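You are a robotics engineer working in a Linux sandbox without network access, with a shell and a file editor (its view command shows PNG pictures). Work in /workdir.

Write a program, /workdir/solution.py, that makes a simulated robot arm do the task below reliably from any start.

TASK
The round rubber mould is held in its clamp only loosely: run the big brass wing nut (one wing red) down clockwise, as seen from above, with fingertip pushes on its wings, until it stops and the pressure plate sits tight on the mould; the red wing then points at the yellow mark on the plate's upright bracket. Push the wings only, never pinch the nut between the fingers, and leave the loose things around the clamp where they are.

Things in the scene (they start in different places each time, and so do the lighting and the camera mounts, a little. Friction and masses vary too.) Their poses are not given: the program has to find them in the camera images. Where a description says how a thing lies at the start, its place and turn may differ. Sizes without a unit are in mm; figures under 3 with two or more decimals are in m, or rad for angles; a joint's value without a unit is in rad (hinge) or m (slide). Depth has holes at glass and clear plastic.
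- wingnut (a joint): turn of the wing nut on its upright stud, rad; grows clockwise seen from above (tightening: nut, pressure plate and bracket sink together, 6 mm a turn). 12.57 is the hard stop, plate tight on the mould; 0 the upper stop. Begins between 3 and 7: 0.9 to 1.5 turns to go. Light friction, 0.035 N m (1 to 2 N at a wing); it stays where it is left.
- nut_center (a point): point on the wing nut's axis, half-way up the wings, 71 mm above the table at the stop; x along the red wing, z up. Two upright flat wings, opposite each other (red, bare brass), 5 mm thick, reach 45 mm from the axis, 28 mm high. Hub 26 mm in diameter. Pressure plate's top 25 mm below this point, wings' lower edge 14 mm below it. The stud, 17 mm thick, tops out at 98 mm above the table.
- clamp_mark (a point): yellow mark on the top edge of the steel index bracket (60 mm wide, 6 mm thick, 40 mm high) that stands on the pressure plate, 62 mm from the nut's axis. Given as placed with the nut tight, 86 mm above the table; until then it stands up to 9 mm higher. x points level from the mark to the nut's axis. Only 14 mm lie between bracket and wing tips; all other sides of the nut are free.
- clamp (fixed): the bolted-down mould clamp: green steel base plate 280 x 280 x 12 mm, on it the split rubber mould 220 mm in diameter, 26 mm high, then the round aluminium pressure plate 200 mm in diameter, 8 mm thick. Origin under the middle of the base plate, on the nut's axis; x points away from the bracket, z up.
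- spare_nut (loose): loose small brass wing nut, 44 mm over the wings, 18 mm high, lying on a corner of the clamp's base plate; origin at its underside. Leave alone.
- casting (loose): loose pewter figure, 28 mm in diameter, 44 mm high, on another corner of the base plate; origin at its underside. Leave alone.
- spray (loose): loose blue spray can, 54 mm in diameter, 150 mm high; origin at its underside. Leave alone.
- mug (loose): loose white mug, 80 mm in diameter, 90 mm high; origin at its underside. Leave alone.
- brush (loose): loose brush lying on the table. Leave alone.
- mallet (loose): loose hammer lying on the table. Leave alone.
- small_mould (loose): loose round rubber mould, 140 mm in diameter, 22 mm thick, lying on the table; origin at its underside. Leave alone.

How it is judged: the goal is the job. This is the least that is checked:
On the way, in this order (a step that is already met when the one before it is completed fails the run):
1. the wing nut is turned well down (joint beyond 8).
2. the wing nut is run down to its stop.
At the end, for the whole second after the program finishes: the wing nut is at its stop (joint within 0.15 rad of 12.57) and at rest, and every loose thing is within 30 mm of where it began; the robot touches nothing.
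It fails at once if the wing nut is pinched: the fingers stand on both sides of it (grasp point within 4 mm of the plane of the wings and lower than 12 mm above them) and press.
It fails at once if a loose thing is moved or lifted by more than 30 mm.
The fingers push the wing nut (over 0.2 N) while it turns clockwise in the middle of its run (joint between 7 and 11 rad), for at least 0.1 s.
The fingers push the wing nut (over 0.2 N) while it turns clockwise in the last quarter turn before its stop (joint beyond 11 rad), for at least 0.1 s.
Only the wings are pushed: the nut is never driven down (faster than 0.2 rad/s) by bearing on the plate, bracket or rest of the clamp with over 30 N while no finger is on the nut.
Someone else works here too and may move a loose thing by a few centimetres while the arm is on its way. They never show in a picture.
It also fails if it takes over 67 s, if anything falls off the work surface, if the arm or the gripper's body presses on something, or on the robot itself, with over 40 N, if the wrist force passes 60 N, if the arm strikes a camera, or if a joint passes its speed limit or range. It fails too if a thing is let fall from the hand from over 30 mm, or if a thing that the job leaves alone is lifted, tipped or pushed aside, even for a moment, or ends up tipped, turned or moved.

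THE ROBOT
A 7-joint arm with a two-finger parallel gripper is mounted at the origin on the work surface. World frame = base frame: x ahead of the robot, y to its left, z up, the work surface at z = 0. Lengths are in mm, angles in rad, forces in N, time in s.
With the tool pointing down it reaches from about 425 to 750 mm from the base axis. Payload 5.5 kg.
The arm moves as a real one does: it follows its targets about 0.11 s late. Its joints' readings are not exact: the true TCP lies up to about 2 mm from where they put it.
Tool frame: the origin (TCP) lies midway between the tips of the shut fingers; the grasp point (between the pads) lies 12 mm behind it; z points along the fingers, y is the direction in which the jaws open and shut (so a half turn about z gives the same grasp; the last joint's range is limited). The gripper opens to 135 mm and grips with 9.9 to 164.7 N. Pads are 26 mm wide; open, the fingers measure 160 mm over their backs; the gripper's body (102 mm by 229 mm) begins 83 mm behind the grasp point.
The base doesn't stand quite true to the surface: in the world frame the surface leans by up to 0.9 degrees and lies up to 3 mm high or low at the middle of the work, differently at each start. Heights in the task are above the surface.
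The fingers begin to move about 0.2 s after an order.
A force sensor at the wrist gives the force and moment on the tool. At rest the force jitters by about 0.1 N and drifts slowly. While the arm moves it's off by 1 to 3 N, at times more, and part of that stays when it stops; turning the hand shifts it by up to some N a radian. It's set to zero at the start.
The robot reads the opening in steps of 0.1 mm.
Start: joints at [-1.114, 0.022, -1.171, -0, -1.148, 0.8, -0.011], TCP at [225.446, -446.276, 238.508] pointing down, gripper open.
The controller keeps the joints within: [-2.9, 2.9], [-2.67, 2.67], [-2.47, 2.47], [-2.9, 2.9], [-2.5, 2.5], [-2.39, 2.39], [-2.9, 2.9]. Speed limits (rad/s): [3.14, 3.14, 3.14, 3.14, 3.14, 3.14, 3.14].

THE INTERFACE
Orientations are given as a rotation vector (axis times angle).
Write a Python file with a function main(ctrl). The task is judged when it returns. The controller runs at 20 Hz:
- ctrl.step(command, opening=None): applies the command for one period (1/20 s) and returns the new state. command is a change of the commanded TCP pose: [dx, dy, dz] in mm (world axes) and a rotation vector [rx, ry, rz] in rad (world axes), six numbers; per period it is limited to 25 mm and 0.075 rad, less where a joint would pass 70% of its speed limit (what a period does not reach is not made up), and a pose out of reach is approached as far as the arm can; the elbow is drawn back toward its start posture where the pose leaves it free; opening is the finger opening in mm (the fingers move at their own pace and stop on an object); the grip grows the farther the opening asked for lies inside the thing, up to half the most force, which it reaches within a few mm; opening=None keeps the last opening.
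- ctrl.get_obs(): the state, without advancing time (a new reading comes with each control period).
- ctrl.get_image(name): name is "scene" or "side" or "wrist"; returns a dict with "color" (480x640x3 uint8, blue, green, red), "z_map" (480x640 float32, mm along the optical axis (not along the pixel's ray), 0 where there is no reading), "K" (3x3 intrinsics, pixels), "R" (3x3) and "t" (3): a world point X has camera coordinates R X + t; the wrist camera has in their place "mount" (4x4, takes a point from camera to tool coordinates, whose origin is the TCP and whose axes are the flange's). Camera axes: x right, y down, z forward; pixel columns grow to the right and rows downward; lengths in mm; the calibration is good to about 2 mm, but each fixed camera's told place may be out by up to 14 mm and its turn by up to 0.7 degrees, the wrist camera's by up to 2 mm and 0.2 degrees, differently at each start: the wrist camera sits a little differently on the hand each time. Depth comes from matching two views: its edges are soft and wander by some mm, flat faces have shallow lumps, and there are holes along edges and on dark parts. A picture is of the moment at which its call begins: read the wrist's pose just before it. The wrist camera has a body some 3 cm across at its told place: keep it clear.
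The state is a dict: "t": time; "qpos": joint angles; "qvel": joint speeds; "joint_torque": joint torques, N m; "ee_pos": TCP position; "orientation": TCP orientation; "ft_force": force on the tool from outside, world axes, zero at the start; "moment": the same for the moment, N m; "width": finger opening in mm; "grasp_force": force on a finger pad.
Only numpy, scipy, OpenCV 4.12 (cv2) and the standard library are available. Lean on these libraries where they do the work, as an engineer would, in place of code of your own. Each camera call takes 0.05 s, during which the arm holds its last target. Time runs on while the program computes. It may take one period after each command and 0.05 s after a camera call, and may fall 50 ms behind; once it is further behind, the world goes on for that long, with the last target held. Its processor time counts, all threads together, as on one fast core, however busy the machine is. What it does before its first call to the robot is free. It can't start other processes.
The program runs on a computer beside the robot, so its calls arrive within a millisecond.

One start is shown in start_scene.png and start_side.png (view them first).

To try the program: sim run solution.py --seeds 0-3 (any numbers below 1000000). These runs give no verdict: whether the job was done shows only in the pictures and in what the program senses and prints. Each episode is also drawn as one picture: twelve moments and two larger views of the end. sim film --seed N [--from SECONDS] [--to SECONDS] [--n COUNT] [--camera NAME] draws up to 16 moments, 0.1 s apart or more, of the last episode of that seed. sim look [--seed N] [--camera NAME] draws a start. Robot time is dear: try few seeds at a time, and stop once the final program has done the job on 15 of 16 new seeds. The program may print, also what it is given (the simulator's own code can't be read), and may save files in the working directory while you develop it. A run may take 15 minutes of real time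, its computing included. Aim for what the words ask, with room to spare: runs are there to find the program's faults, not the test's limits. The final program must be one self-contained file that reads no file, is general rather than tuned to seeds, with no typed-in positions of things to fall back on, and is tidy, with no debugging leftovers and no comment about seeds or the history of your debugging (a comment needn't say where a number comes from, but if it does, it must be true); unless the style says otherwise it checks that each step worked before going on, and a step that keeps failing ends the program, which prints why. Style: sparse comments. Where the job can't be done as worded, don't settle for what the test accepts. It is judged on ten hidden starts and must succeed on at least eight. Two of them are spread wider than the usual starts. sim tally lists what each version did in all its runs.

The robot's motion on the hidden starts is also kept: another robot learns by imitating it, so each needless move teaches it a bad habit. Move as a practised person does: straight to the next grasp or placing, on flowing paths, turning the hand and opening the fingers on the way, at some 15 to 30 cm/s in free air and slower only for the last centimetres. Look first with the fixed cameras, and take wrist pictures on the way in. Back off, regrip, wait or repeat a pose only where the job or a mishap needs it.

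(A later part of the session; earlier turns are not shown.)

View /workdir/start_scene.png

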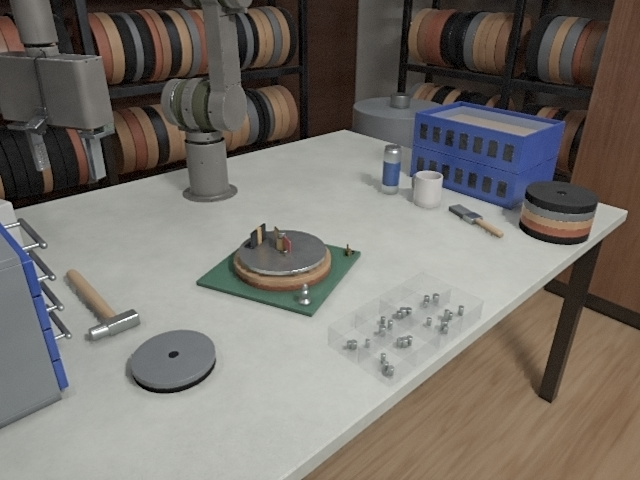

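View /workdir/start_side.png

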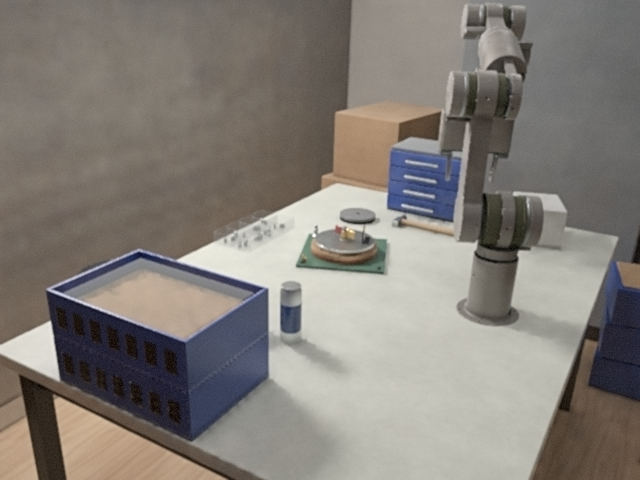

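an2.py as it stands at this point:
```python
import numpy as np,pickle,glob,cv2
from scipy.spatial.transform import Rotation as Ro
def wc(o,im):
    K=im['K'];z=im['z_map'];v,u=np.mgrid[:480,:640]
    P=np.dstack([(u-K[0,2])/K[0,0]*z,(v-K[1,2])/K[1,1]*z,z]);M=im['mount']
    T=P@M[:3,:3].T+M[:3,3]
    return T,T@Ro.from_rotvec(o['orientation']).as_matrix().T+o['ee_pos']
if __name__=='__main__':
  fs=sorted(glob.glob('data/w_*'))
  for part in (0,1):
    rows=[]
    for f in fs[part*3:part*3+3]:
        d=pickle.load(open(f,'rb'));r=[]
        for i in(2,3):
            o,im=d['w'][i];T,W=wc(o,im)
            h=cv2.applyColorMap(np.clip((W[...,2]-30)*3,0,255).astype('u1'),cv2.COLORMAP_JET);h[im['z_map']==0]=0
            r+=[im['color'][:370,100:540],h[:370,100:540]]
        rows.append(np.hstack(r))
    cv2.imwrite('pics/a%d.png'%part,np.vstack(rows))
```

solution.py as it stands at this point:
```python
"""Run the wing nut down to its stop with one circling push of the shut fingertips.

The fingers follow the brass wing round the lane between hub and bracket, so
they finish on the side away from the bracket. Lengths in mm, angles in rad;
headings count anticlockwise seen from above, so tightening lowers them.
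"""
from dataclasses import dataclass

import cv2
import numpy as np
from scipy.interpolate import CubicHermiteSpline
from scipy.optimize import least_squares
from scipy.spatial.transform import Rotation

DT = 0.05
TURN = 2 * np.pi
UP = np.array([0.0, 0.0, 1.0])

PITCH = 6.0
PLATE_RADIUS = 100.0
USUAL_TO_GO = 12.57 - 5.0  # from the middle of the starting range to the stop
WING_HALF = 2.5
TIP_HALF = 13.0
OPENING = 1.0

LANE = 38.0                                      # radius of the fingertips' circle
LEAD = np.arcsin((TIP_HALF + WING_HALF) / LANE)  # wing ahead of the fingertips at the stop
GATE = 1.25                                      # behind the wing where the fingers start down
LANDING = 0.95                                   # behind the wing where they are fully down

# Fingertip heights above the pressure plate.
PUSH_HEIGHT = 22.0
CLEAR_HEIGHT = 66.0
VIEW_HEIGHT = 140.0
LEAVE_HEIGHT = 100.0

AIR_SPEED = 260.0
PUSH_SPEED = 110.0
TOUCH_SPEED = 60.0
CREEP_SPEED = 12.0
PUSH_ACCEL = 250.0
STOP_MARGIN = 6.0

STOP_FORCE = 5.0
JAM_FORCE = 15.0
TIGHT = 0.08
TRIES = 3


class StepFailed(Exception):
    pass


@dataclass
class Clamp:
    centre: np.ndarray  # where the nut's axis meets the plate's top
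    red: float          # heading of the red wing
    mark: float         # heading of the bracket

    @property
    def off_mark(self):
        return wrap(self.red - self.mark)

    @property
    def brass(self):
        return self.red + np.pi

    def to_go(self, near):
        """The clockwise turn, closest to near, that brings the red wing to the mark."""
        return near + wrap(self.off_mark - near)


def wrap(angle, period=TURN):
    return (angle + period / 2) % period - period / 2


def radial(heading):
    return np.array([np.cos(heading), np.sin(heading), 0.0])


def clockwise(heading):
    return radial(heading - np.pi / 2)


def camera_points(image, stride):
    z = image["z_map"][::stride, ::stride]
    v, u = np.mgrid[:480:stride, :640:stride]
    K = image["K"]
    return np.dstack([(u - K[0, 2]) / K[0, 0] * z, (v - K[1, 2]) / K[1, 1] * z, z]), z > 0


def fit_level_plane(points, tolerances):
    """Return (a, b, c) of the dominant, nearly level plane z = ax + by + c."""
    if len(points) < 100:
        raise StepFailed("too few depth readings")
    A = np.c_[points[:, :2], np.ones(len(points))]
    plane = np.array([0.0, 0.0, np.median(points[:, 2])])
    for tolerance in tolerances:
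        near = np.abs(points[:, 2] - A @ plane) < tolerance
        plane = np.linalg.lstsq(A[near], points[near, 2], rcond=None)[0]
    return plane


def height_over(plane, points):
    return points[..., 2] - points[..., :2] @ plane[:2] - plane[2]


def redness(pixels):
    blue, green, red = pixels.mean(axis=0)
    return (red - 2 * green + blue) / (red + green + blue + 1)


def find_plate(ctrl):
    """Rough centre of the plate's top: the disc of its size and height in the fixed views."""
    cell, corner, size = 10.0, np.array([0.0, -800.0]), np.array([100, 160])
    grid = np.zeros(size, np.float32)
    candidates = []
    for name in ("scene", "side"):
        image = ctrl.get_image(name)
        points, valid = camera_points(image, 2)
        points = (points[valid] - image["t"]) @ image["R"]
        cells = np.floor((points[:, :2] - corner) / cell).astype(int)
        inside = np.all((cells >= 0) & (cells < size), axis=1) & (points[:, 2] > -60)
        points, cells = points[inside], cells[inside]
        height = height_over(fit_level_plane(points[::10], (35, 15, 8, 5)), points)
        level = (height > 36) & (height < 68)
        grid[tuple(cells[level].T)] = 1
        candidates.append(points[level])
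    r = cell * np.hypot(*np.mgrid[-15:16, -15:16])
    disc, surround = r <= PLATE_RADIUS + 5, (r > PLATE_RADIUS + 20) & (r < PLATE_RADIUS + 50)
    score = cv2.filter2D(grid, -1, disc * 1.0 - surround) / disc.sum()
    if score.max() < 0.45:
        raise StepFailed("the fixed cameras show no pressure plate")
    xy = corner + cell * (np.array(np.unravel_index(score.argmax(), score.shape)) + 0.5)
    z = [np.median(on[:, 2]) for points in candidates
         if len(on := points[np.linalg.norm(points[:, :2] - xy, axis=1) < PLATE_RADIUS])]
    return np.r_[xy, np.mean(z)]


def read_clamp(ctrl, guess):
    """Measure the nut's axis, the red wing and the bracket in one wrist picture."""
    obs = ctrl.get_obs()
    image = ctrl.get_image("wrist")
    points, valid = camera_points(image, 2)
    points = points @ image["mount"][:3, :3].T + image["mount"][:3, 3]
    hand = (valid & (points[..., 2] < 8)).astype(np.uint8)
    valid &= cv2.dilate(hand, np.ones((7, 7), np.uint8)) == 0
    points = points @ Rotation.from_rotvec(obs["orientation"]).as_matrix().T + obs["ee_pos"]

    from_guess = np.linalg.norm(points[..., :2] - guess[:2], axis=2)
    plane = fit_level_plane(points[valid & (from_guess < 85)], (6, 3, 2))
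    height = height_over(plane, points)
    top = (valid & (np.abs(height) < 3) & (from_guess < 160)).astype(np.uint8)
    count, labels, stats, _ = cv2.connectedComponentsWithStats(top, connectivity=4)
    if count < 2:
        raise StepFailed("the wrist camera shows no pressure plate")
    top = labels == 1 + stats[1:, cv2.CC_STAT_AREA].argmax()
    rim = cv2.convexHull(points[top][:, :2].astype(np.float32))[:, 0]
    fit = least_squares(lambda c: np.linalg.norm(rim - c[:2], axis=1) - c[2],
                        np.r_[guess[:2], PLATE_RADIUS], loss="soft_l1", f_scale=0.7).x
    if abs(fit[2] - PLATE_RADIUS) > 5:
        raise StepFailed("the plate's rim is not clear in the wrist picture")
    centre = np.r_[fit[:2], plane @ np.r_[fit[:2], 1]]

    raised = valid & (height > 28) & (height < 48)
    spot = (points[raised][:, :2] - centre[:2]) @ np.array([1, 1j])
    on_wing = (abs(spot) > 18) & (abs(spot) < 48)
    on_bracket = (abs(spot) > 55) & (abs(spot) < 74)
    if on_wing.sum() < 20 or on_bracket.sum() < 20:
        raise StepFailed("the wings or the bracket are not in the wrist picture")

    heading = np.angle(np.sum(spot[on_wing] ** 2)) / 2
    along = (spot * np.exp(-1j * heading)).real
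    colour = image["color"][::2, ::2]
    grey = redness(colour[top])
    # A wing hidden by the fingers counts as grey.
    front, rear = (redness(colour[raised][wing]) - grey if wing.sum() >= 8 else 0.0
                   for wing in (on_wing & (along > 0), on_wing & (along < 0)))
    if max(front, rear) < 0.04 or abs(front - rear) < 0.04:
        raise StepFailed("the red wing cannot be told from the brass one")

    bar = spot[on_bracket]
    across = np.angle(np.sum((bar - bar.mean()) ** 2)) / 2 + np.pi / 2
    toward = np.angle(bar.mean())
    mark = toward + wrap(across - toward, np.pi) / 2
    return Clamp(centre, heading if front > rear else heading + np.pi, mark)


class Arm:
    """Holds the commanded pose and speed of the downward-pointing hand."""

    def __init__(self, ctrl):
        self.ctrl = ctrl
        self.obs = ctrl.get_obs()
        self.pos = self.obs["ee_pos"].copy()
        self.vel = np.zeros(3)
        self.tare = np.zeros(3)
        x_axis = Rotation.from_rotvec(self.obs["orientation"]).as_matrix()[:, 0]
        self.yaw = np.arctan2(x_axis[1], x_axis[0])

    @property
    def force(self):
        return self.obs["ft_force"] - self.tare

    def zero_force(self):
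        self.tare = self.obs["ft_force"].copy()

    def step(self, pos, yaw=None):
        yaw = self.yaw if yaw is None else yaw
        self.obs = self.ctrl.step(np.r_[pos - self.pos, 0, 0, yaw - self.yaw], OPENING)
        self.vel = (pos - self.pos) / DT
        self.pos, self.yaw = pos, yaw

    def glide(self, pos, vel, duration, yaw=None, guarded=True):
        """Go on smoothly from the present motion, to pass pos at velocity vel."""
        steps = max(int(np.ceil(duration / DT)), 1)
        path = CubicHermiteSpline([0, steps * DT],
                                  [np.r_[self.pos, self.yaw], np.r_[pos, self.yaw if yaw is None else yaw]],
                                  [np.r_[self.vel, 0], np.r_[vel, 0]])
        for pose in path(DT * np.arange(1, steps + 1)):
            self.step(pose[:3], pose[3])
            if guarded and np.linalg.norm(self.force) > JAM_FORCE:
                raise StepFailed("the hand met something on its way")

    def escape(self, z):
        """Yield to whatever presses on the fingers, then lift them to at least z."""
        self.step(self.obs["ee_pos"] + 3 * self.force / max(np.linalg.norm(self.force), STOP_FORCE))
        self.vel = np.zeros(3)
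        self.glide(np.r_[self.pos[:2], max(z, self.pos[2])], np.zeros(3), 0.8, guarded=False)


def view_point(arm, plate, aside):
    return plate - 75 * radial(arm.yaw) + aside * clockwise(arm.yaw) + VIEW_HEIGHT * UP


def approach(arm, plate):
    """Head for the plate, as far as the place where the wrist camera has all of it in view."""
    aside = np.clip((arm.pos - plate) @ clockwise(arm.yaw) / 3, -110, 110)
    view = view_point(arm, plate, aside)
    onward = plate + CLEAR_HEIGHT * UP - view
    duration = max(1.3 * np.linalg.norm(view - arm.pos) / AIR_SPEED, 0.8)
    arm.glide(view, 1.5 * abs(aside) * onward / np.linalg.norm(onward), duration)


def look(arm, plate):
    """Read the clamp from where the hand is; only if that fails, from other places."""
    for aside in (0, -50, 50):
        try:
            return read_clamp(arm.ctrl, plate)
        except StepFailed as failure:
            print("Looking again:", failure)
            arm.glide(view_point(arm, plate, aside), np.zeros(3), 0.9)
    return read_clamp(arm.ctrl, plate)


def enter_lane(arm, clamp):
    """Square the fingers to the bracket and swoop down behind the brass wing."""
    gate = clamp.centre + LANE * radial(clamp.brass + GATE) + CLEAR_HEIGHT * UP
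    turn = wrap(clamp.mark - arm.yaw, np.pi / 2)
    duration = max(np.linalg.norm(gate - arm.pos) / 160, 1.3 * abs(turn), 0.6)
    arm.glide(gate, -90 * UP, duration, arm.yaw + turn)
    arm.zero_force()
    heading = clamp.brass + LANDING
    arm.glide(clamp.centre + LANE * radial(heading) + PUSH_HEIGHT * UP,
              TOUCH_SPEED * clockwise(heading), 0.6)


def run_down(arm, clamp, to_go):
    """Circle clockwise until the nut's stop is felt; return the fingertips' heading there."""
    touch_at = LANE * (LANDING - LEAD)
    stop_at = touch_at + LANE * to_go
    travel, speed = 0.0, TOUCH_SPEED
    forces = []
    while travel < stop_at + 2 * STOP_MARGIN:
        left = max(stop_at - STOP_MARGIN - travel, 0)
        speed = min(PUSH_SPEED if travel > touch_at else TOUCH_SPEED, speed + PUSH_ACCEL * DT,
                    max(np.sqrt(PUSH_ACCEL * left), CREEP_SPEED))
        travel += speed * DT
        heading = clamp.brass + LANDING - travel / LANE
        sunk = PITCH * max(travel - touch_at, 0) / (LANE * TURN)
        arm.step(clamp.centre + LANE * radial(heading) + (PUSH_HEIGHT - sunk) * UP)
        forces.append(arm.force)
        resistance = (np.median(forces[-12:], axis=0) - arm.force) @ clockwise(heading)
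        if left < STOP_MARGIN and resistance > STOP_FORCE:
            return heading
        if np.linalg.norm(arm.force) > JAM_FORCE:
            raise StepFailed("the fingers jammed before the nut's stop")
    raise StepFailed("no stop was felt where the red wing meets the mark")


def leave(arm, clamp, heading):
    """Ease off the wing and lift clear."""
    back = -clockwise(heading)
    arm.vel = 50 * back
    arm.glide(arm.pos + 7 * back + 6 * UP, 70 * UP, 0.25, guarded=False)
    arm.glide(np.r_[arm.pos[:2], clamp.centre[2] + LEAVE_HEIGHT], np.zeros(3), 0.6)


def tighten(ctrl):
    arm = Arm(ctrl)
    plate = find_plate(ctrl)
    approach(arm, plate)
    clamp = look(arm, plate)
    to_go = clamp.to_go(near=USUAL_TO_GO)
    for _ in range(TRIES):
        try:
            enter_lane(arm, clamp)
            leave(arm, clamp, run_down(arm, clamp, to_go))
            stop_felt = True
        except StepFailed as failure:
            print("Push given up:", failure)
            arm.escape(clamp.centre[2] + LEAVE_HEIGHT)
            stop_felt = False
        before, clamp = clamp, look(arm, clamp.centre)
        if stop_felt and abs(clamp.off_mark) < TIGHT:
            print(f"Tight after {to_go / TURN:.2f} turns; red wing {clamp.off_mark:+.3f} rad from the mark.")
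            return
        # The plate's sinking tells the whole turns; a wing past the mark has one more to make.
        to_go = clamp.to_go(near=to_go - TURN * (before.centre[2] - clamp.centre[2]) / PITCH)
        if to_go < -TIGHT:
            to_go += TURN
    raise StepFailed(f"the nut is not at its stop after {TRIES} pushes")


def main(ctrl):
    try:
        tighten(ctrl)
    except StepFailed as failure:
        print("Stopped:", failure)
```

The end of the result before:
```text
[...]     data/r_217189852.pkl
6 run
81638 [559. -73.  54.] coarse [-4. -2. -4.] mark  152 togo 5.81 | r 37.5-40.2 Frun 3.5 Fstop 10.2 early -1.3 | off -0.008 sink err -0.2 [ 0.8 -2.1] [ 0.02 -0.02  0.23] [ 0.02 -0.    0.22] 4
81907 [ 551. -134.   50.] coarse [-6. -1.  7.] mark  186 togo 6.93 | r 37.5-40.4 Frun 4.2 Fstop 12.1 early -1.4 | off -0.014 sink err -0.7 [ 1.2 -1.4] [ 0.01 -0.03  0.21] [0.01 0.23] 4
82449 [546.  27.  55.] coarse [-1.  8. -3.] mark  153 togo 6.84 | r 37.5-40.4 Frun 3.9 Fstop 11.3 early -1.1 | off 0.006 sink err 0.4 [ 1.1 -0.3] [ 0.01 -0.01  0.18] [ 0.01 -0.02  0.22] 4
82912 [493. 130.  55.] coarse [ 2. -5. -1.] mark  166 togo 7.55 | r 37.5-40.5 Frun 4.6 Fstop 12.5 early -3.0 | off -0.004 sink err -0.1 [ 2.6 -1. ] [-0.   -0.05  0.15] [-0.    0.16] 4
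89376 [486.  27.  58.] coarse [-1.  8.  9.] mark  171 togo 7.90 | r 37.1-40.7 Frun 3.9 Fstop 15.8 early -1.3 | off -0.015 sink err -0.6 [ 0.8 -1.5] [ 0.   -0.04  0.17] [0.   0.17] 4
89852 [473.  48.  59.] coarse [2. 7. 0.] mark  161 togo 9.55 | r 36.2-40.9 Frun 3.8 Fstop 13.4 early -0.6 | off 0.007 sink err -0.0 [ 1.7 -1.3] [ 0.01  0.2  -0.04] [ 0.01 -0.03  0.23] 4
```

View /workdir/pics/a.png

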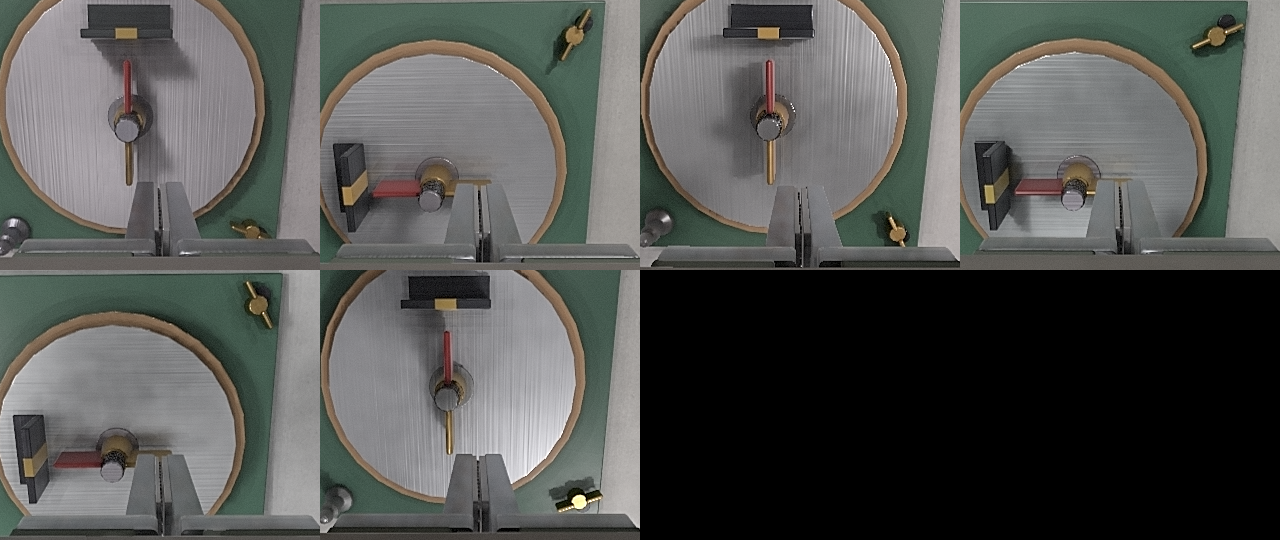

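```bash
cd /workdir; cat > an6.py <<'E'
import sys,pickle,numpy as np,cv2,solution as S
from an2 import wc
from scipy.spatial.transform import Rotation as Ro
class F:
    def get_obs(s):return s.o
    def get_image(s,n):return s.im[n]
for f in sys.argv[1:]:
    L=pickle.load(open(f,'rb'))
    c=F();c.im={n:im for n,o,im in L['ims'][:3]};c.o=L['ims'][2][1]
    k=S.read_clamp(c,S.find_plate(c));c.o,c.im['wrist']=L['ims'][-1][1:];e=S.read_clamp(c,k.centre)
    im=c.im['wrist'];T,W=wc(c.o,im);ok=im['z_map']>0
    m=ok&(abs(T[...,0]-13)<5)&(abs(T[...,1])<20)&(T[...,2]<-12)&(T[...,2]>-50)
    off=np.array([np.median(T[m][:,0])-13,np.mean(np.percentile(T[m][:,1],[10,90])),0])
    st=ok&(np.linalg.norm(W[...,:2]-e.centre[:2],axis=2)<12)&(abs(W[...,2]-np.percentile(W[ok&(np.linalg.norm(W[...,:2]-e.centre[:2],axis=2)<6)&(W[...,2]<e.centre[2]+60)][:,2],70))<2)
    cb=ch=99
    for _,o in L['steps']:
        p=o['ee_pos']-e.centre
        if p[2]>45:continue
        R=Ro.from_rotvec(o['orientation']).as_matrix();q=R.T@-p-off
        ch=min(ch,np.linalg.norm(np.maximum(abs(q[:2])-13,0))-13)
        u=S.radial(e.mark);cb=min(cb,59-(p+R@off)@u-13*abs(R.T@u)[:2].sum())
    print(f[-9:-4],'finger off',off[:2].round(1),'stud-rim',(W[st].mean(0)-e.centre)[:2].round(1),'gap bracket %.1f hub %.1f'%(cb,ch))
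E
python3 an6.py data/r_* old/r_*
```

```text
81638 finger off [0.7 0.2] stud-rim [-0.6  1. ] gap bracket 3.7 hub 4.2
81907 finger off [0.4 0.1] stud-rim [-0.7  1.5] gap bracket 7.0 hub 6.1
82449 finger off [-0.7  0.3] stud-rim [-0.8  0.1] gap bracket 5.4 hub 6.5
82912 finger off [2.1 0.6] stud-rim [0.8 1.8] gap bracket 3.0 hub 3.7
89376 finger off [0.3 0.8] stud-rim [1.3 2. ] gap bracket 5.6 hub 5.9
89852 finger off [ 0.5 -0.6] stud-rim [-1.4 -0.3] gap bracket 2.6 hub 5.1
95877 finger off [-0.4 -1.3] stud-rim [0.1 1.1] gap bracket 5.6 hub 6.2
96081 finger off [-0.4  0.3] stud-rim [-1.1  0.5] gap bracket 3.5 hub 6.1
```

```bash
cd /workdir; python3 - <<'E'
s=open('solution.py').read()
def rep(a,b):
    global s
    assert s.count(a)==1,a
    s=s.replace(a,b)
rep("LANE = 38.0                                      # radius of the fingertips' circle\n",
"LANE = 39.0                                      # radius of the fingertips' circle\nSWERVE = 3.0                                     # inward, where it passes the bracket\n")
rep("""        return near + wrap(self.off_mark - near)
""","""        return near + wrap(self.off_mark - near)

    def lane(self, heading, height):
        radius = LANE - SWERVE * np.exp(-(wrap(heading - self.mark) / 0.45) ** 2)
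        return self.centre + radius * radial(heading) + height * UP
""")
rep("clamp.centre + LANE * radial(clamp.brass + GATE) + CLEAR_HEIGHT * UP","clamp.lane(clamp.brass + GATE, CLEAR_HEIGHT)")
rep("""clamp.centre + LANE * radial(heading) + PUSH_HEIGHT * UP,
              TOUCH""","clamp.lane(heading, PUSH_HEIGHT), TOUCH")
rep("clamp.centre + LANE * radial(heading) + (PUSH_HEIGHT - sunk) * UP","clamp.lane(heading, PUSH_HEIGHT - sunk)")
rep("LEAVE_HEIGHT], np.zeros(3), 0.6)","LEAVE_HEIGHT], np.zeros(3), 0.6, guarded=False)")
open('solution.py','w').write(s)
E
mv data/r_* old
cat > f1.py <<'E'

USUAL_TO_GO -= TURN
_r=read_clamp;_n=[0]
def read_clamp(c,g):
    _n[0]+=1
    if _n[0]==1: raise StepFailed('injected')
    return _r(c,g)
E
cat > f2.py <<'E'

_r=read_clamp;_n=[0]
def read_clamp(c,g):
    _n[0]+=1;k=_r(c,g)
    if _n[0]==1: k.centre=k.centre+10*radial(k.mark)
    return k
E
cat solution.py f1.py > fault1.py; cat solution.py f2.py > fault2.py; sim run fault1.py --seeds 0; sim run fault2.py --seeds 2
```

```text
seed 0: ran (15.25 s)
  peaks (forces smoothed over 0.04 s; joint_speed as a share of its limit): {'wrist_N': 13.6, 'joint_speed': 0.28}
  printed:
    Looking again: injected
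    Push given up: no stop was felt where the red wing meets the mark
    Tight after 0.93 turns; red wing +0.004 rad from the mark.
seed 0 drawn, picture: /workdir/pics/film_19_0.png
1 run
seed 2: ran (13.85 s)
  peaks (forces smoothed over 0.04 s; joint_speed as a share of its limit): {'wrist_N': 22.27, 'joint_speed': 0.25}
  printed:
    Push given up: the fingers jammed before the nut's stop
    Looking again: the red wing cannot be told from the brass one
    Tight after 0.47 turns; red wing +0.000 rad from the mark.
seed 2 drawn, picture: /workdir/pics/film_20_2.png
1 run
```

```bash
cd /workdir; sed -i 's|print(f"Tight after {to_go / TURN:.2f} turns; red wing {clamp.off_mark:+.3f} rad from the mark.")|print(f"Stop felt; the red wing is {clamp.off_mark:+.3f} rad from the mark.")|' solution.py; cat solution.py; sim run solution.py --seeds 100-107; sim run solution.py --seeds 108-115
```

```text
"""Run the wing nut down to its stop with one circling push of the shut fingertips.

The fingers follow the brass wing round the lane between hub and bracket, so
they finish on the side away from the bracket. Lengths in mm, angles in rad;
headings count anticlockwise seen from above, so tightening lowers them.
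"""
from dataclasses import dataclass

import cv2
import numpy as np
from scipy.interpolate import CubicHermiteSpline
from scipy.optimize import least_squares
from scipy.spatial.transform import Rotation

DT = 0.05
TURN = 2 * np.pi
UP = np.array([0.0, 0.0, 1.0])

PITCH = 6.0
PLATE_RADIUS = 100.0
USUAL_TO_GO = 12.57 - 5.0  # from the middle of the starting range to the stop
WING_HALF = 2.5
TIP_HALF = 13.0
OPENING = 1.0

LANE = 39.0                                      # radius of the fingertips' circle
SWERVE = 3.0                                     # inward, where it passes the bracket
LEAD = np.arcsin((TIP_HALF + WING_HALF) / LANE)  # wing ahead of the fingertips at the stop
GATE = 1.25                                      # behind the wing where the fingers start down
LANDING = 0.95                                   # behind the wing where they are fully down

# Fingertip heights above the pressure plate.
PUSH_HEIGHT = 22.0
CLEAR_HEIGHT = 66.0
VIEW_HEIGHT = 140.0
LEAVE_HEIGHT = 100.0

AIR_SPEED = 260.0
PUSH_SPEED = 110.0
TOUCH_SPEED = 60.0
CREEP_SPEED = 12.0
PUSH_ACCEL = 250.0
STOP_MARGIN = 6.0

STOP_FORCE = 5.0
JAM_FORCE = 15.0
TIGHT = 0.08
TRIES = 3


class StepFailed(Exception):
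    pass


@dataclass
class Clamp:
    centre: np.ndarray  # where the nut's axis meets the plate's top
    red: float          # heading of the red wing
    mark: float         # heading of the bracket

    @property
    def off_mark(self):
        return wrap(self.red - self.mark)

    @property
    def brass(self):
        return self.red + np.pi

    def to_go(self, near):
        """The clockwise turn, closest to near, that brings the red wing to the mark."""
        return near + wrap(self.off_mark - near)

    def lane(self, heading, height):
        radius = LANE - SWERVE * np.exp(-(wrap(heading - self.mark) / 0.45) ** 2)
        return self.centre + radius * radial(heading) + height * UP


def wrap(angle, period=TURN):
    return (angle + period / 2) % period - period / 2


def radial(heading):
    return np.array([np.cos(heading), np.sin(heading), 0.0])


def clockwise(heading):
    return radial(heading - np.pi / 2)


def camera_points(image, stride):
    z = image["z_map"][::stride, ::stride]
    v, u = np.mgrid[:480:stride, :640:stride]
    K = image["K"]
    return np.dstack([(u - K[0, 2]) / K[0, 0] * z, (v - K[1, 2]) / K[1, 1] * z, z]), z > 0


def fit_level_plane(points, tolerances):
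    """Return (a, b, c) of the dominant, nearly level plane z = ax + by + c."""
    if len(points) < 100:
        raise StepFailed("too few depth readings")
    A = np.c_[points[:, :2], np.ones(len(points))]
    plane = np.array([0.0, 0.0, np.median(points[:, 2])])
    for tolerance in tolerances:
        near = np.abs(points[:, 2] - A @ plane) < tolerance
        plane = np.linalg.lstsq(A[near], points[near, 2], rcond=None)[0]
    return plane


def height_over(plane, points):
    return points[..., 2] - points[..., :2] @ plane[:2] - plane[2]


def redness(pixels):
    blue, green, red = pixels.mean(axis=0)
    return (red - 2 * green + blue) / (red + green + blue + 1)


def find_plate(ctrl):
    """Rough centre of the plate's top: the disc of its size and height in the fixed views."""
    cell, corner, size = 10.0, np.array([0.0, -800.0]), np.array([100, 160])
    grid = np.zeros(size, np.float32)
    candidates = []
    for name in ("scene", "side"):
        image = ctrl.get_image(name)
        points, valid = camera_points(image, 2)
        points = (points[valid] - image["t"]) @ image["R"]
        cells = np.floor((points[:, :2] - corner) / cell).astype(int)
        inside = np.all((cells >= 0) & (cells < size), axis=1) & (points[:, 2] > -60)
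        points, cells = points[inside], cells[inside]
        height = height_over(fit_level_plane(points[::10], (35, 15, 8, 5)), points)
        level = (height > 36) & (height < 68)
        grid[tuple(cells[level].T)] = 1
        candidates.append(points[level])
    r = cell * np.hypot(*np.mgrid[-15:16, -15:16])
    disc, surround = r <= PLATE_RADIUS + 5, (r > PLATE_RADIUS + 20) & (r < PLATE_RADIUS + 50)
    score = cv2.filter2D(grid, -1, disc * 1.0 - surround) / disc.sum()
    if score.max() < 0.45:
        raise StepFailed("the fixed cameras show no pressure plate")
    xy = corner + cell * (np.array(np.unravel_index(score.argmax(), score.shape)) + 0.5)
    z = [np.median(on[:, 2]) for points in candidates
         if len(on := points[np.linalg.norm(points[:, :2] - xy, axis=1) < PLATE_RADIUS])]
    return np.r_[xy, np.mean(z)]


def read_clamp(ctrl, guess):
    """Measure the nut's axis, the red wing and the bracket in one wrist picture."""
    obs = ctrl.get_obs()
    image = ctrl.get_image("wrist")
    points, valid = camera_points(image, 2)
    points = points @ image["mount"][:3, :3].T + image["mount"][:3, 3]
    hand = (valid & (points[..., 2] < 8)).astype(np.uint8)
    valid &= cv2.dilate(hand, np.ones((7, 7), np.uint8)) == 0
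    points = points @ Rotation.from_rotvec(obs["orientation"]).as_matrix().T + obs["ee_pos"]

    from_guess = np.linalg.norm(points[..., :2] - guess[:2], axis=2)
    plane = fit_level_plane(points[valid & (from_guess < 85)], (6, 3, 2))
    height = height_over(plane, points)
    top = (valid & (np.abs(height) < 3) & (from_guess < 160)).astype(np.uint8)
    count, labels, stats, _ = cv2.connectedComponentsWithStats(top, connectivity=4)
    if count < 2:
        raise StepFailed("the wrist camera shows no pressure plate")
    top = labels == 1 + stats[1:, cv2.CC_STAT_AREA].argmax()
    rim = cv2.convexHull(points[top][:, :2].astype(np.float32))[:, 0]
    fit = least_squares(lambda c: np.linalg.norm(rim - c[:2], axis=1) - c[2],
                        np.r_[guess[:2], PLATE_RADIUS], loss="soft_l1", f_scale=0.7).x
    if abs(fit[2] - PLATE_RADIUS) > 5:
        raise StepFailed("the plate's rim is not clear in the wrist picture")
    centre = np.r_[fit[:2], plane @ np.r_[fit[:2], 1]]

    raised = valid & (height > 28) & (height < 48)
    spot = (points[raised][:, :2] - centre[:2]) @ np.array([1, 1j])
    on_wing = (abs(spot) > 18) & (abs(spot) < 48)
    on_bracket = (abs(spot) > 55) & (abs(spot) < 74)
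    if on_wing.sum() < 20 or on_bracket.sum() < 20:
        raise StepFailed("the wings or the bracket are not in the wrist picture")

    heading = np.angle(np.sum(spot[on_wing] ** 2)) / 2
    along = (spot * np.exp(-1j * heading)).real
    colour = image["color"][::2, ::2]
    grey = redness(colour[top])
    # A wing hidden by the fingers counts as grey.
    front, rear = (redness(colour[raised][wing]) - grey if wing.sum() >= 8 else 0.0
                   for wing in (on_wing & (along > 0), on_wing & (along < 0)))
    if max(front, rear) < 0.04 or abs(front - rear) < 0.04:
        raise StepFailed("the red wing cannot be told from the brass one")

    bar = spot[on_bracket]
    across = np.angle(np.sum((bar - bar.mean()) ** 2)) / 2 + np.pi / 2
    toward = np.angle(bar.mean())
    mark = toward + wrap(across - toward, np.pi) / 2
    return Clamp(centre, heading if front > rear else heading + np.pi, mark)


class Arm:
    """Holds the commanded pose and speed of the downward-pointing hand."""

    def __init__(self, ctrl):
        self.ctrl = ctrl
        self.obs = ctrl.get_obs()
        self.pos = self.obs["ee_pos"].copy()
        self.vel = np.zeros(3)
        self.tare = np.zeros(3)
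        x_axis = Rotation.from_rotvec(self.obs["orientation"]).as_matrix()[:, 0]
        self.yaw = np.arctan2(x_axis[1], x_axis[0])

    @property
    def force(self):
        return self.obs["ft_force"] - self.tare

    def zero_force(self):
        self.tare = self.obs["ft_force"].copy()

    def step(self, pos, yaw=None):
        yaw = self.yaw if yaw is None else yaw
        self.obs = self.ctrl.step(np.r_[pos - self.pos, 0, 0, yaw - self.yaw], OPENING)
        self.vel = (pos - self.pos) / DT
        self.pos, self.yaw = pos, yaw

    def glide(self, pos, vel, duration, yaw=None, guarded=True):
        """Go on smoothly from the present motion, to pass pos at velocity vel."""
        steps = max(int(np.ceil(duration / DT)), 1)
        path = CubicHermiteSpline([0, steps * DT],
                                  [np.r_[self.pos, self.yaw], np.r_[pos, self.yaw if yaw is None else yaw]],
                                  [np.r_[self.vel, 0], np.r_[vel, 0]])
        for pose in path(DT * np.arange(1, steps + 1)):
            self.step(pose[:3], pose[3])
            if guarded and np.linalg.norm(self.force) > JAM_FORCE:
                raise StepFailed("the hand met something on its way")

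    def escape(self, z):
        """Yield to whatever presses on the fingers, then lift them to at least z."""
        self.step(self.obs["ee_pos"] + 3 * self.force / max(np.linalg.norm(self.force), STOP_FORCE))
        self.vel = np.zeros(3)
        self.glide(np.r_[self.pos[:2], max(z, self.pos[2])], np.zeros(3), 0.8, guarded=False)


def view_point(arm, plate, aside):
    return plate - 75 * radial(arm.yaw) + aside * clockwise(arm.yaw) + VIEW_HEIGHT * UP


def approach(arm, plate):
    """Head for the plate, as far as the place where the wrist camera has all of it in view."""
    aside = np.clip((arm.pos - plate) @ clockwise(arm.yaw) / 3, -110, 110)
    view = view_point(arm, plate, aside)
    onward = plate + CLEAR_HEIGHT * UP - view
    duration = max(1.3 * np.linalg.norm(view - arm.pos) / AIR_SPEED, 0.8)
    arm.glide(view, 1.5 * abs(aside) * onward / np.linalg.norm(onward), duration)


def look(arm, plate):
    """Read the clamp from where the hand is; only if that fails, from other places."""
    for aside in (0, -50, 50):
        try:
            return read_clamp(arm.ctrl, plate)
        except StepFailed as failure:
            print("Looking again:", failure)
            arm.glide(view_point(arm, plate, aside), np.zeros(3), 0.9)
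    return read_clamp(arm.ctrl, plate)


def enter_lane(arm, clamp):
    """Square the fingers to the bracket and swoop down behind the brass wing."""
    gate = clamp.lane(clamp.brass + GATE, CLEAR_HEIGHT)
    turn = wrap(clamp.mark - arm.yaw, np.pi / 2)
    duration = max(np.linalg.norm(gate - arm.pos) / 160, 1.3 * abs(turn), 0.6)
    arm.glide(gate, -90 * UP, duration, arm.yaw + turn)
    arm.zero_force()
    heading = clamp.brass + LANDING
    arm.glide(clamp.lane(heading, PUSH_HEIGHT), TOUCH_SPEED * clockwise(heading), 0.6)


def run_down(arm, clamp, to_go):
    """Circle clockwise until the nut's stop is felt; return the fingertips' heading there."""
    touch_at = LANE * (LANDING - LEAD)
    stop_at = touch_at + LANE * to_go
    travel, speed = 0.0, TOUCH_SPEED
    forces = []
    while travel < stop_at + 2 * STOP_MARGIN:
        left = max(stop_at - STOP_MARGIN - travel, 0)
        speed = min(PUSH_SPEED if travel > touch_at else TOUCH_SPEED, speed + PUSH_ACCEL * DT,
                    max(np.sqrt(PUSH_ACCEL * left), CREEP_SPEED))
        travel += speed * DT
        heading = clamp.brass + LANDING - travel / LANE
        sunk = PITCH * max(travel - touch_at, 0) / (LANE * TURN)
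        arm.step(clamp.lane(heading, PUSH_HEIGHT - sunk))
        forces.append(arm.force)
        resistance = (np.median(forces[-12:], axis=0) - arm.force) @ clockwise(heading)
        if left < STOP_MARGIN and resistance > STOP_FORCE:
            return heading
        if np.linalg.norm(arm.force) > JAM_FORCE:
            raise StepFailed("the fingers jammed before the nut's stop")
    raise StepFailed("no stop was felt where the red wing meets the mark")


def leave(arm, clamp, heading):
    """Ease off the wing and lift clear."""
    back = -clockwise(heading)
    arm.vel = 50 * back
    arm.glide(arm.pos + 7 * back + 6 * UP, 70 * UP, 0.25, guarded=False)
    arm.glide(np.r_[arm.pos[:2], clamp.centre[2] + LEAVE_HEIGHT], np.zeros(3), 0.6, guarded=False)


def tighten(ctrl):
    arm = Arm(ctrl)
    plate = find_plate(ctrl)
    approach(arm, plate)
    clamp = look(arm, plate)
    to_go = clamp.to_go(near=USUAL_TO_GO)
    for _ in range(TRIES):
        try:
            enter_lane(arm, clamp)
            leave(arm, clamp, run_down(arm, clamp, to_go))
            stop_felt = True
        except StepFailed as failure:
            print("Push given up:", failure)
            arm.escape(clamp.centre[2] + LEAVE_HEIGHT)
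            stop_felt = False
        before, clamp = clamp, look(arm, clamp.centre)
        if stop_felt and abs(clamp.off_mark) < TIGHT:
            print(f"Stop felt; the red wing is {clamp.off_mark:+.3f} rad from the mark.")
            return
        # The plate's sinking tells the whole turns; a wing past the mark has one more to make.
        to_go = clamp.to_go(near=to_go - TURN * (before.centre[2] - clamp.centre[2]) / PITCH)
        if to_go < -TIGHT:
            to_go += TURN
    raise StepFailed(f"the nut is not at its stop after {TRIES} pushes")


def main(ctrl):
    try:
        tighten(ctrl)
    except StepFailed as failure:
        print("Stopped:", failure)
seed 100: ran (10.45 s)
  peaks (forces smoothed over 0.04 s; joint_speed as a share of its limit): {'wrist_N': 13.17, 'joint_speed': 0.19}
  printed:
    Stop felt; the red wing is +0.005 rad from the mark.
seed 101: ran (9.4 s)
  peaks (forces smoothed over 0.04 s; joint_speed as a share of its limit): {'wrist_N': 10.87, 'joint_speed': 0.25}
  printed:
    Stop felt; the red wing is -0.008 rad from the mark.
seed 102: ran (10.05 s)
  peaks (forces smoothed over 0.04 s; joint_speed as a share of its limit): {'wrist_N': 13.47, 'joint_speed': 0.35}
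  printed:
    Stop felt; the red wing is +0.002 rad from the mark.
seed 103: ran (9.9 s)
  peaks (forces smoothed over 0.04 s; joint_speed as a share of its limit): {'wrist_N': 11.85, 'joint_speed': 0.17}
  printed:
    Stop felt; the red wing is -0.001 rad from the mark.
seed 104: ran (9.85 s)
  peaks (forces smoothed over 0.04 s; joint_speed as a share of its limit): {'wrist_N': 10.96, 'joint_speed': 0.19}
  printed:
    Stop felt; the red wing is -0.001 rad from the mark.
seed 105: ran (10.8 s)
  peaks (forces smoothed over 0.04 s; joint_speed as a share of its limit): {'wrist_N': 13.49, 'joint_speed': 0.28}
  printed:
    Stop felt; the red wing is -0.020 rad from the mark.
seed 106: ran (10.35 s)
  peaks (forces smoothed over 0.04 s; joint_speed as a share of its limit): {'wrist_N': 10.34, 'joint_speed': 0.37}
  printed:
    Stop felt; the red wing is -0.021 rad from the mark.
seed 107: ran (10.0 s)
  peaks (forces smoothed over 0.04 s; joint_speed as a share of its limit): {'wrist_N': 10.33, 'joint_speed': 0.22}
  printed:
    Stop felt; the red wing is -0.025 rad from the mark.
seed 100 drawn, picture: /workdir/pics/film_28_100.png
seed 101 drawn, picture: /workdir/pics/film_28_101.png
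seed 102 drawn, picture: /workdir/pics/film_28_102.png
seed 103 drawn, picture: /workdir/pics/film_28_103.png
seed 104 drawn, picture: /workdir/pics/film_28_104.png
seed 105 drawn, picture: /workdir/pics/film_28_105.png
seed 106 drawn, picture: /workdir/pics/film_28_106.png
seed 107 drawn, picture: /workdir/pics/film_28_107.png
8 run
seed 108: ran (9.95 s)
  peaks (forces smoothed over 0.04 s; joint_speed as a share of its limit): {'wrist_N': 14.02, 'joint_speed': 0.45}
  printed:
    Stop felt; the red wing is -0.006 rad from the mark.
seed 109: ran (10.15 s)
  peaks (forces smoothed over 0.04 s; joint_speed as a share of its limit): {'wrist_N': 11.52, 'joint_speed': 0.43}
  printed:
    Stop felt; the red wing is -0.014 rad from the mark.
seed 110: ran (10.75 s)
  peaks (forces smoothed over 0.04 s; joint_speed as a share of its limit): {'wrist_N': 12.57, 'joint_speed': 0.37}
  printed:
    Stop felt; the red wing is -0.006 rad from the mark.
seed 111: ran (9.4 s)
  peaks (forces smoothed over 0.04 s; joint_speed as a share of its limit): {'wrist_N': 9.54, 'joint_speed': 0.24}
  printed:
    Stop felt; the red wing is -0.004 rad from the mark.
seed 112: ran (10.85 s)
  peaks (forces smoothed over 0.04 s; joint_speed as a share of its limit): {'wrist_N': 9.92, 'joint_speed': 0.18}
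  printed:
    Stop felt; the red wing is -0.003 rad from the mark.
seed 113: ran (9.15 s)
  peaks (forces smoothed over 0.04 s; joint_speed as a share of its limit): {'wrist_N': 9.5, 'joint_speed': 0.26}
  printed:
    Stop felt; the red wing is -0.008 rad from the mark.
seed 114: ran (8.9 s)
  peaks (forces smoothed over 0.04 s; joint_speed as a share of its limit): {'wrist_N': 11.78, 'joint_speed': 0.2}
  printed:
    Stop felt; the red wing is -0.019 rad from the mark.
seed 115: ran (10.5 s)
  peaks (forces smoothed over 0.04 s; joint_speed as a share of its limit): {'wrist_N': 9.46, 'joint_speed': 0.18}
  printed:
    Stop felt; the red wing is -0.015 rad from the mark.
seed 108 drawn, picture: /workdir/pics/film_36_108.png
seed 109 drawn, picture: /workdir/pics/film_36_109.png
seed 110 drawn, picture: /workdir/pics/film_36_110.png
seed 111 drawn, picture: /workdir/pics/film_36_111.png
seed 112 drawn, picture: /workdir/pics/film_36_112.png
seed 113 drawn, picture: /workdir/pics/film_36_113.png
seed 114 drawn, picture: /workdir/pics/film_36_114.png
seed 115 drawn, picture: /workdir/pics/film_36_115.png
8 run
```

```bash
cd /workdir; python3 - <<'E'
import cv2,glob,numpy as np
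fs=sorted(glob.glob('pics/film_*_1[01][0-9].png'),key=lambda f:f[-7:])
I=[cv2.imread(f)[690:1010,90:510] for f in fs]
cv2.imwrite('pics/ends.png',np.vstack([np.hstack(I[i:i+4]) for i in range(0,16,4)]))
E
sim tally
```

View /workdir/pics/ends.png

View /workdir/pics/film_36_110.png

```text
version 1, probe.py: 4 runs, on seeds 0-3; peak wrist force 0 N, highest fall 0 mm, largest shift of a thing to be left alone 0 mm
version 2, probe2.py: 6 runs, on seeds 0-5; peak wrist force 4 N, highest fall 0 mm, largest shift of a thing to be left alone 0 mm
version 3, dev.py: 2 runs, on seeds 0-1; peak wrist force 13 N, highest fall 0 mm, largest shift of a thing to be left alone 0 mm
version 4, dev.py: 6 runs, on seeds 2-7; peak wrist force 15 N, highest fall 0 mm, largest shift of a thing to be left alone 0 mm
version 5, fault1.py: 1 runs, on seeds 0; peak wrist force 14 N, highest fall 0 mm, largest shift of a thing to be left alone 0 mm
version 6, fault2.py: 1 runs, on seeds 2; peak wrist force 22 N, highest fall 0 mm, largest shift of a thing to be left alone 0 mm
version 7, solution.py as it stands: 16 runs, on seeds 100-115; peak wrist force 14 N, highest fall 0 mm, largest shift of a thing to be left alone 0 mm
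```

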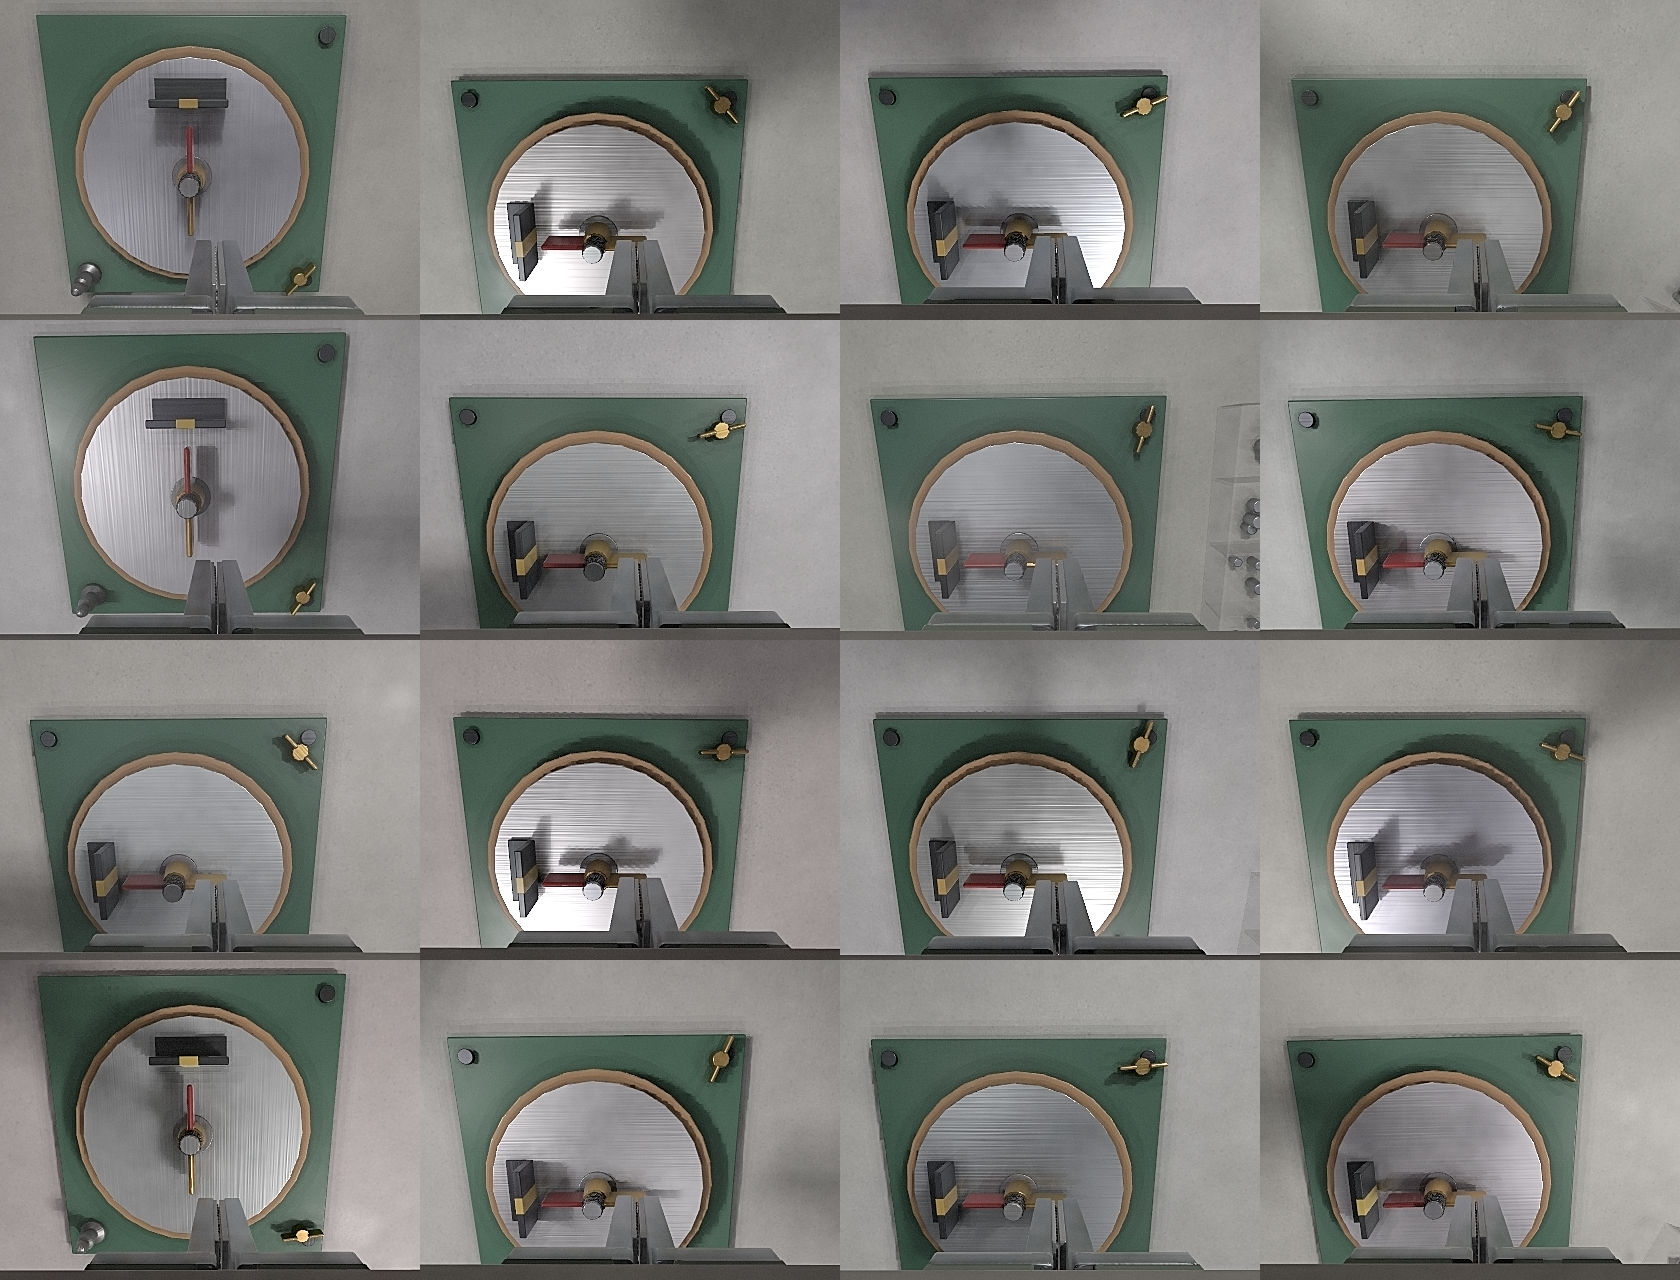

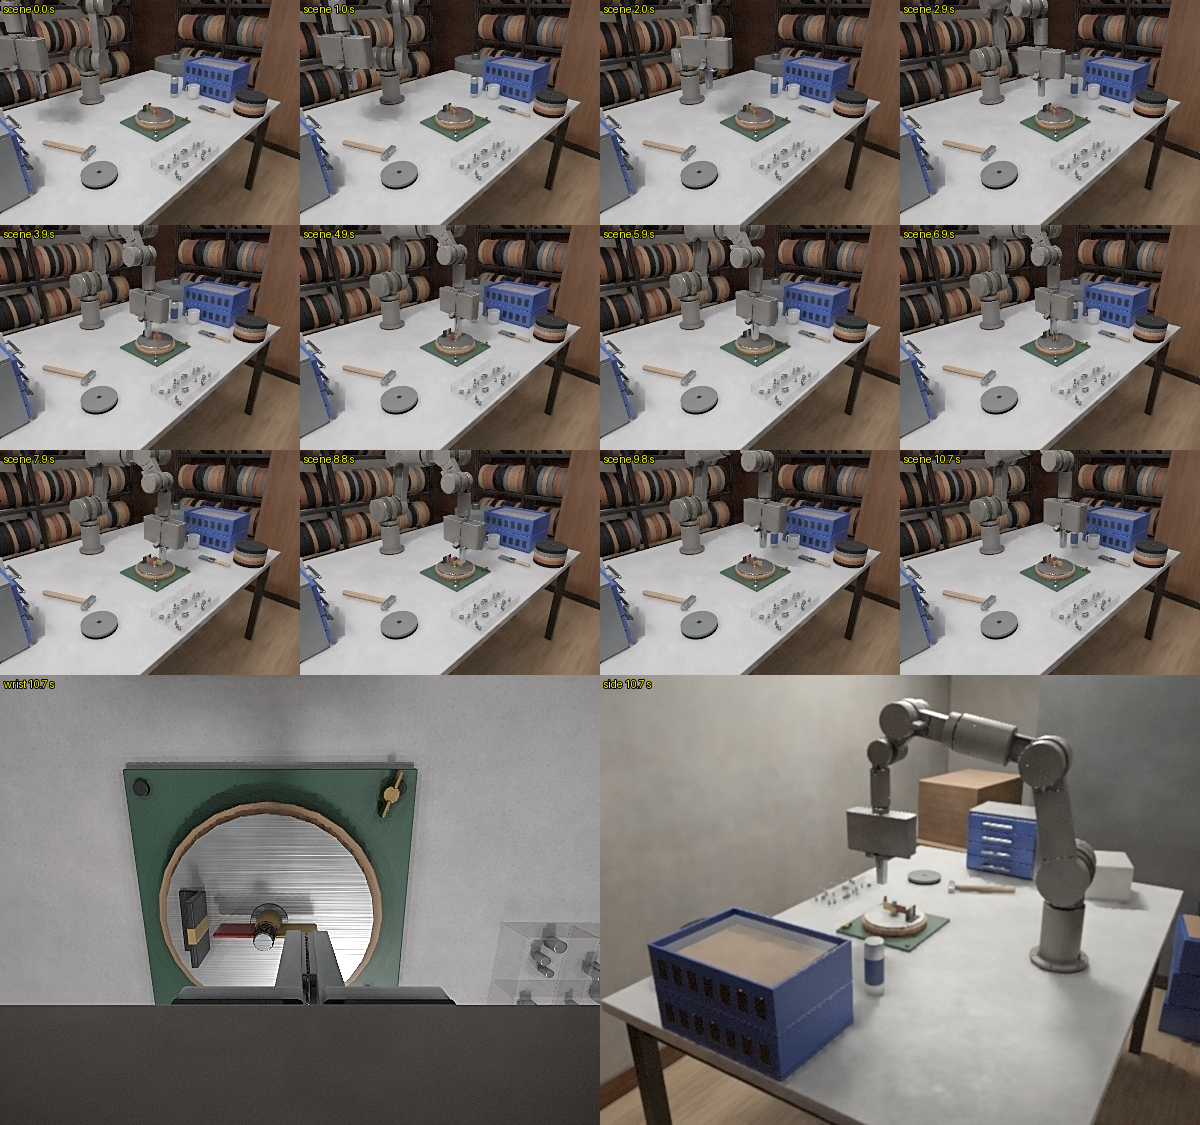

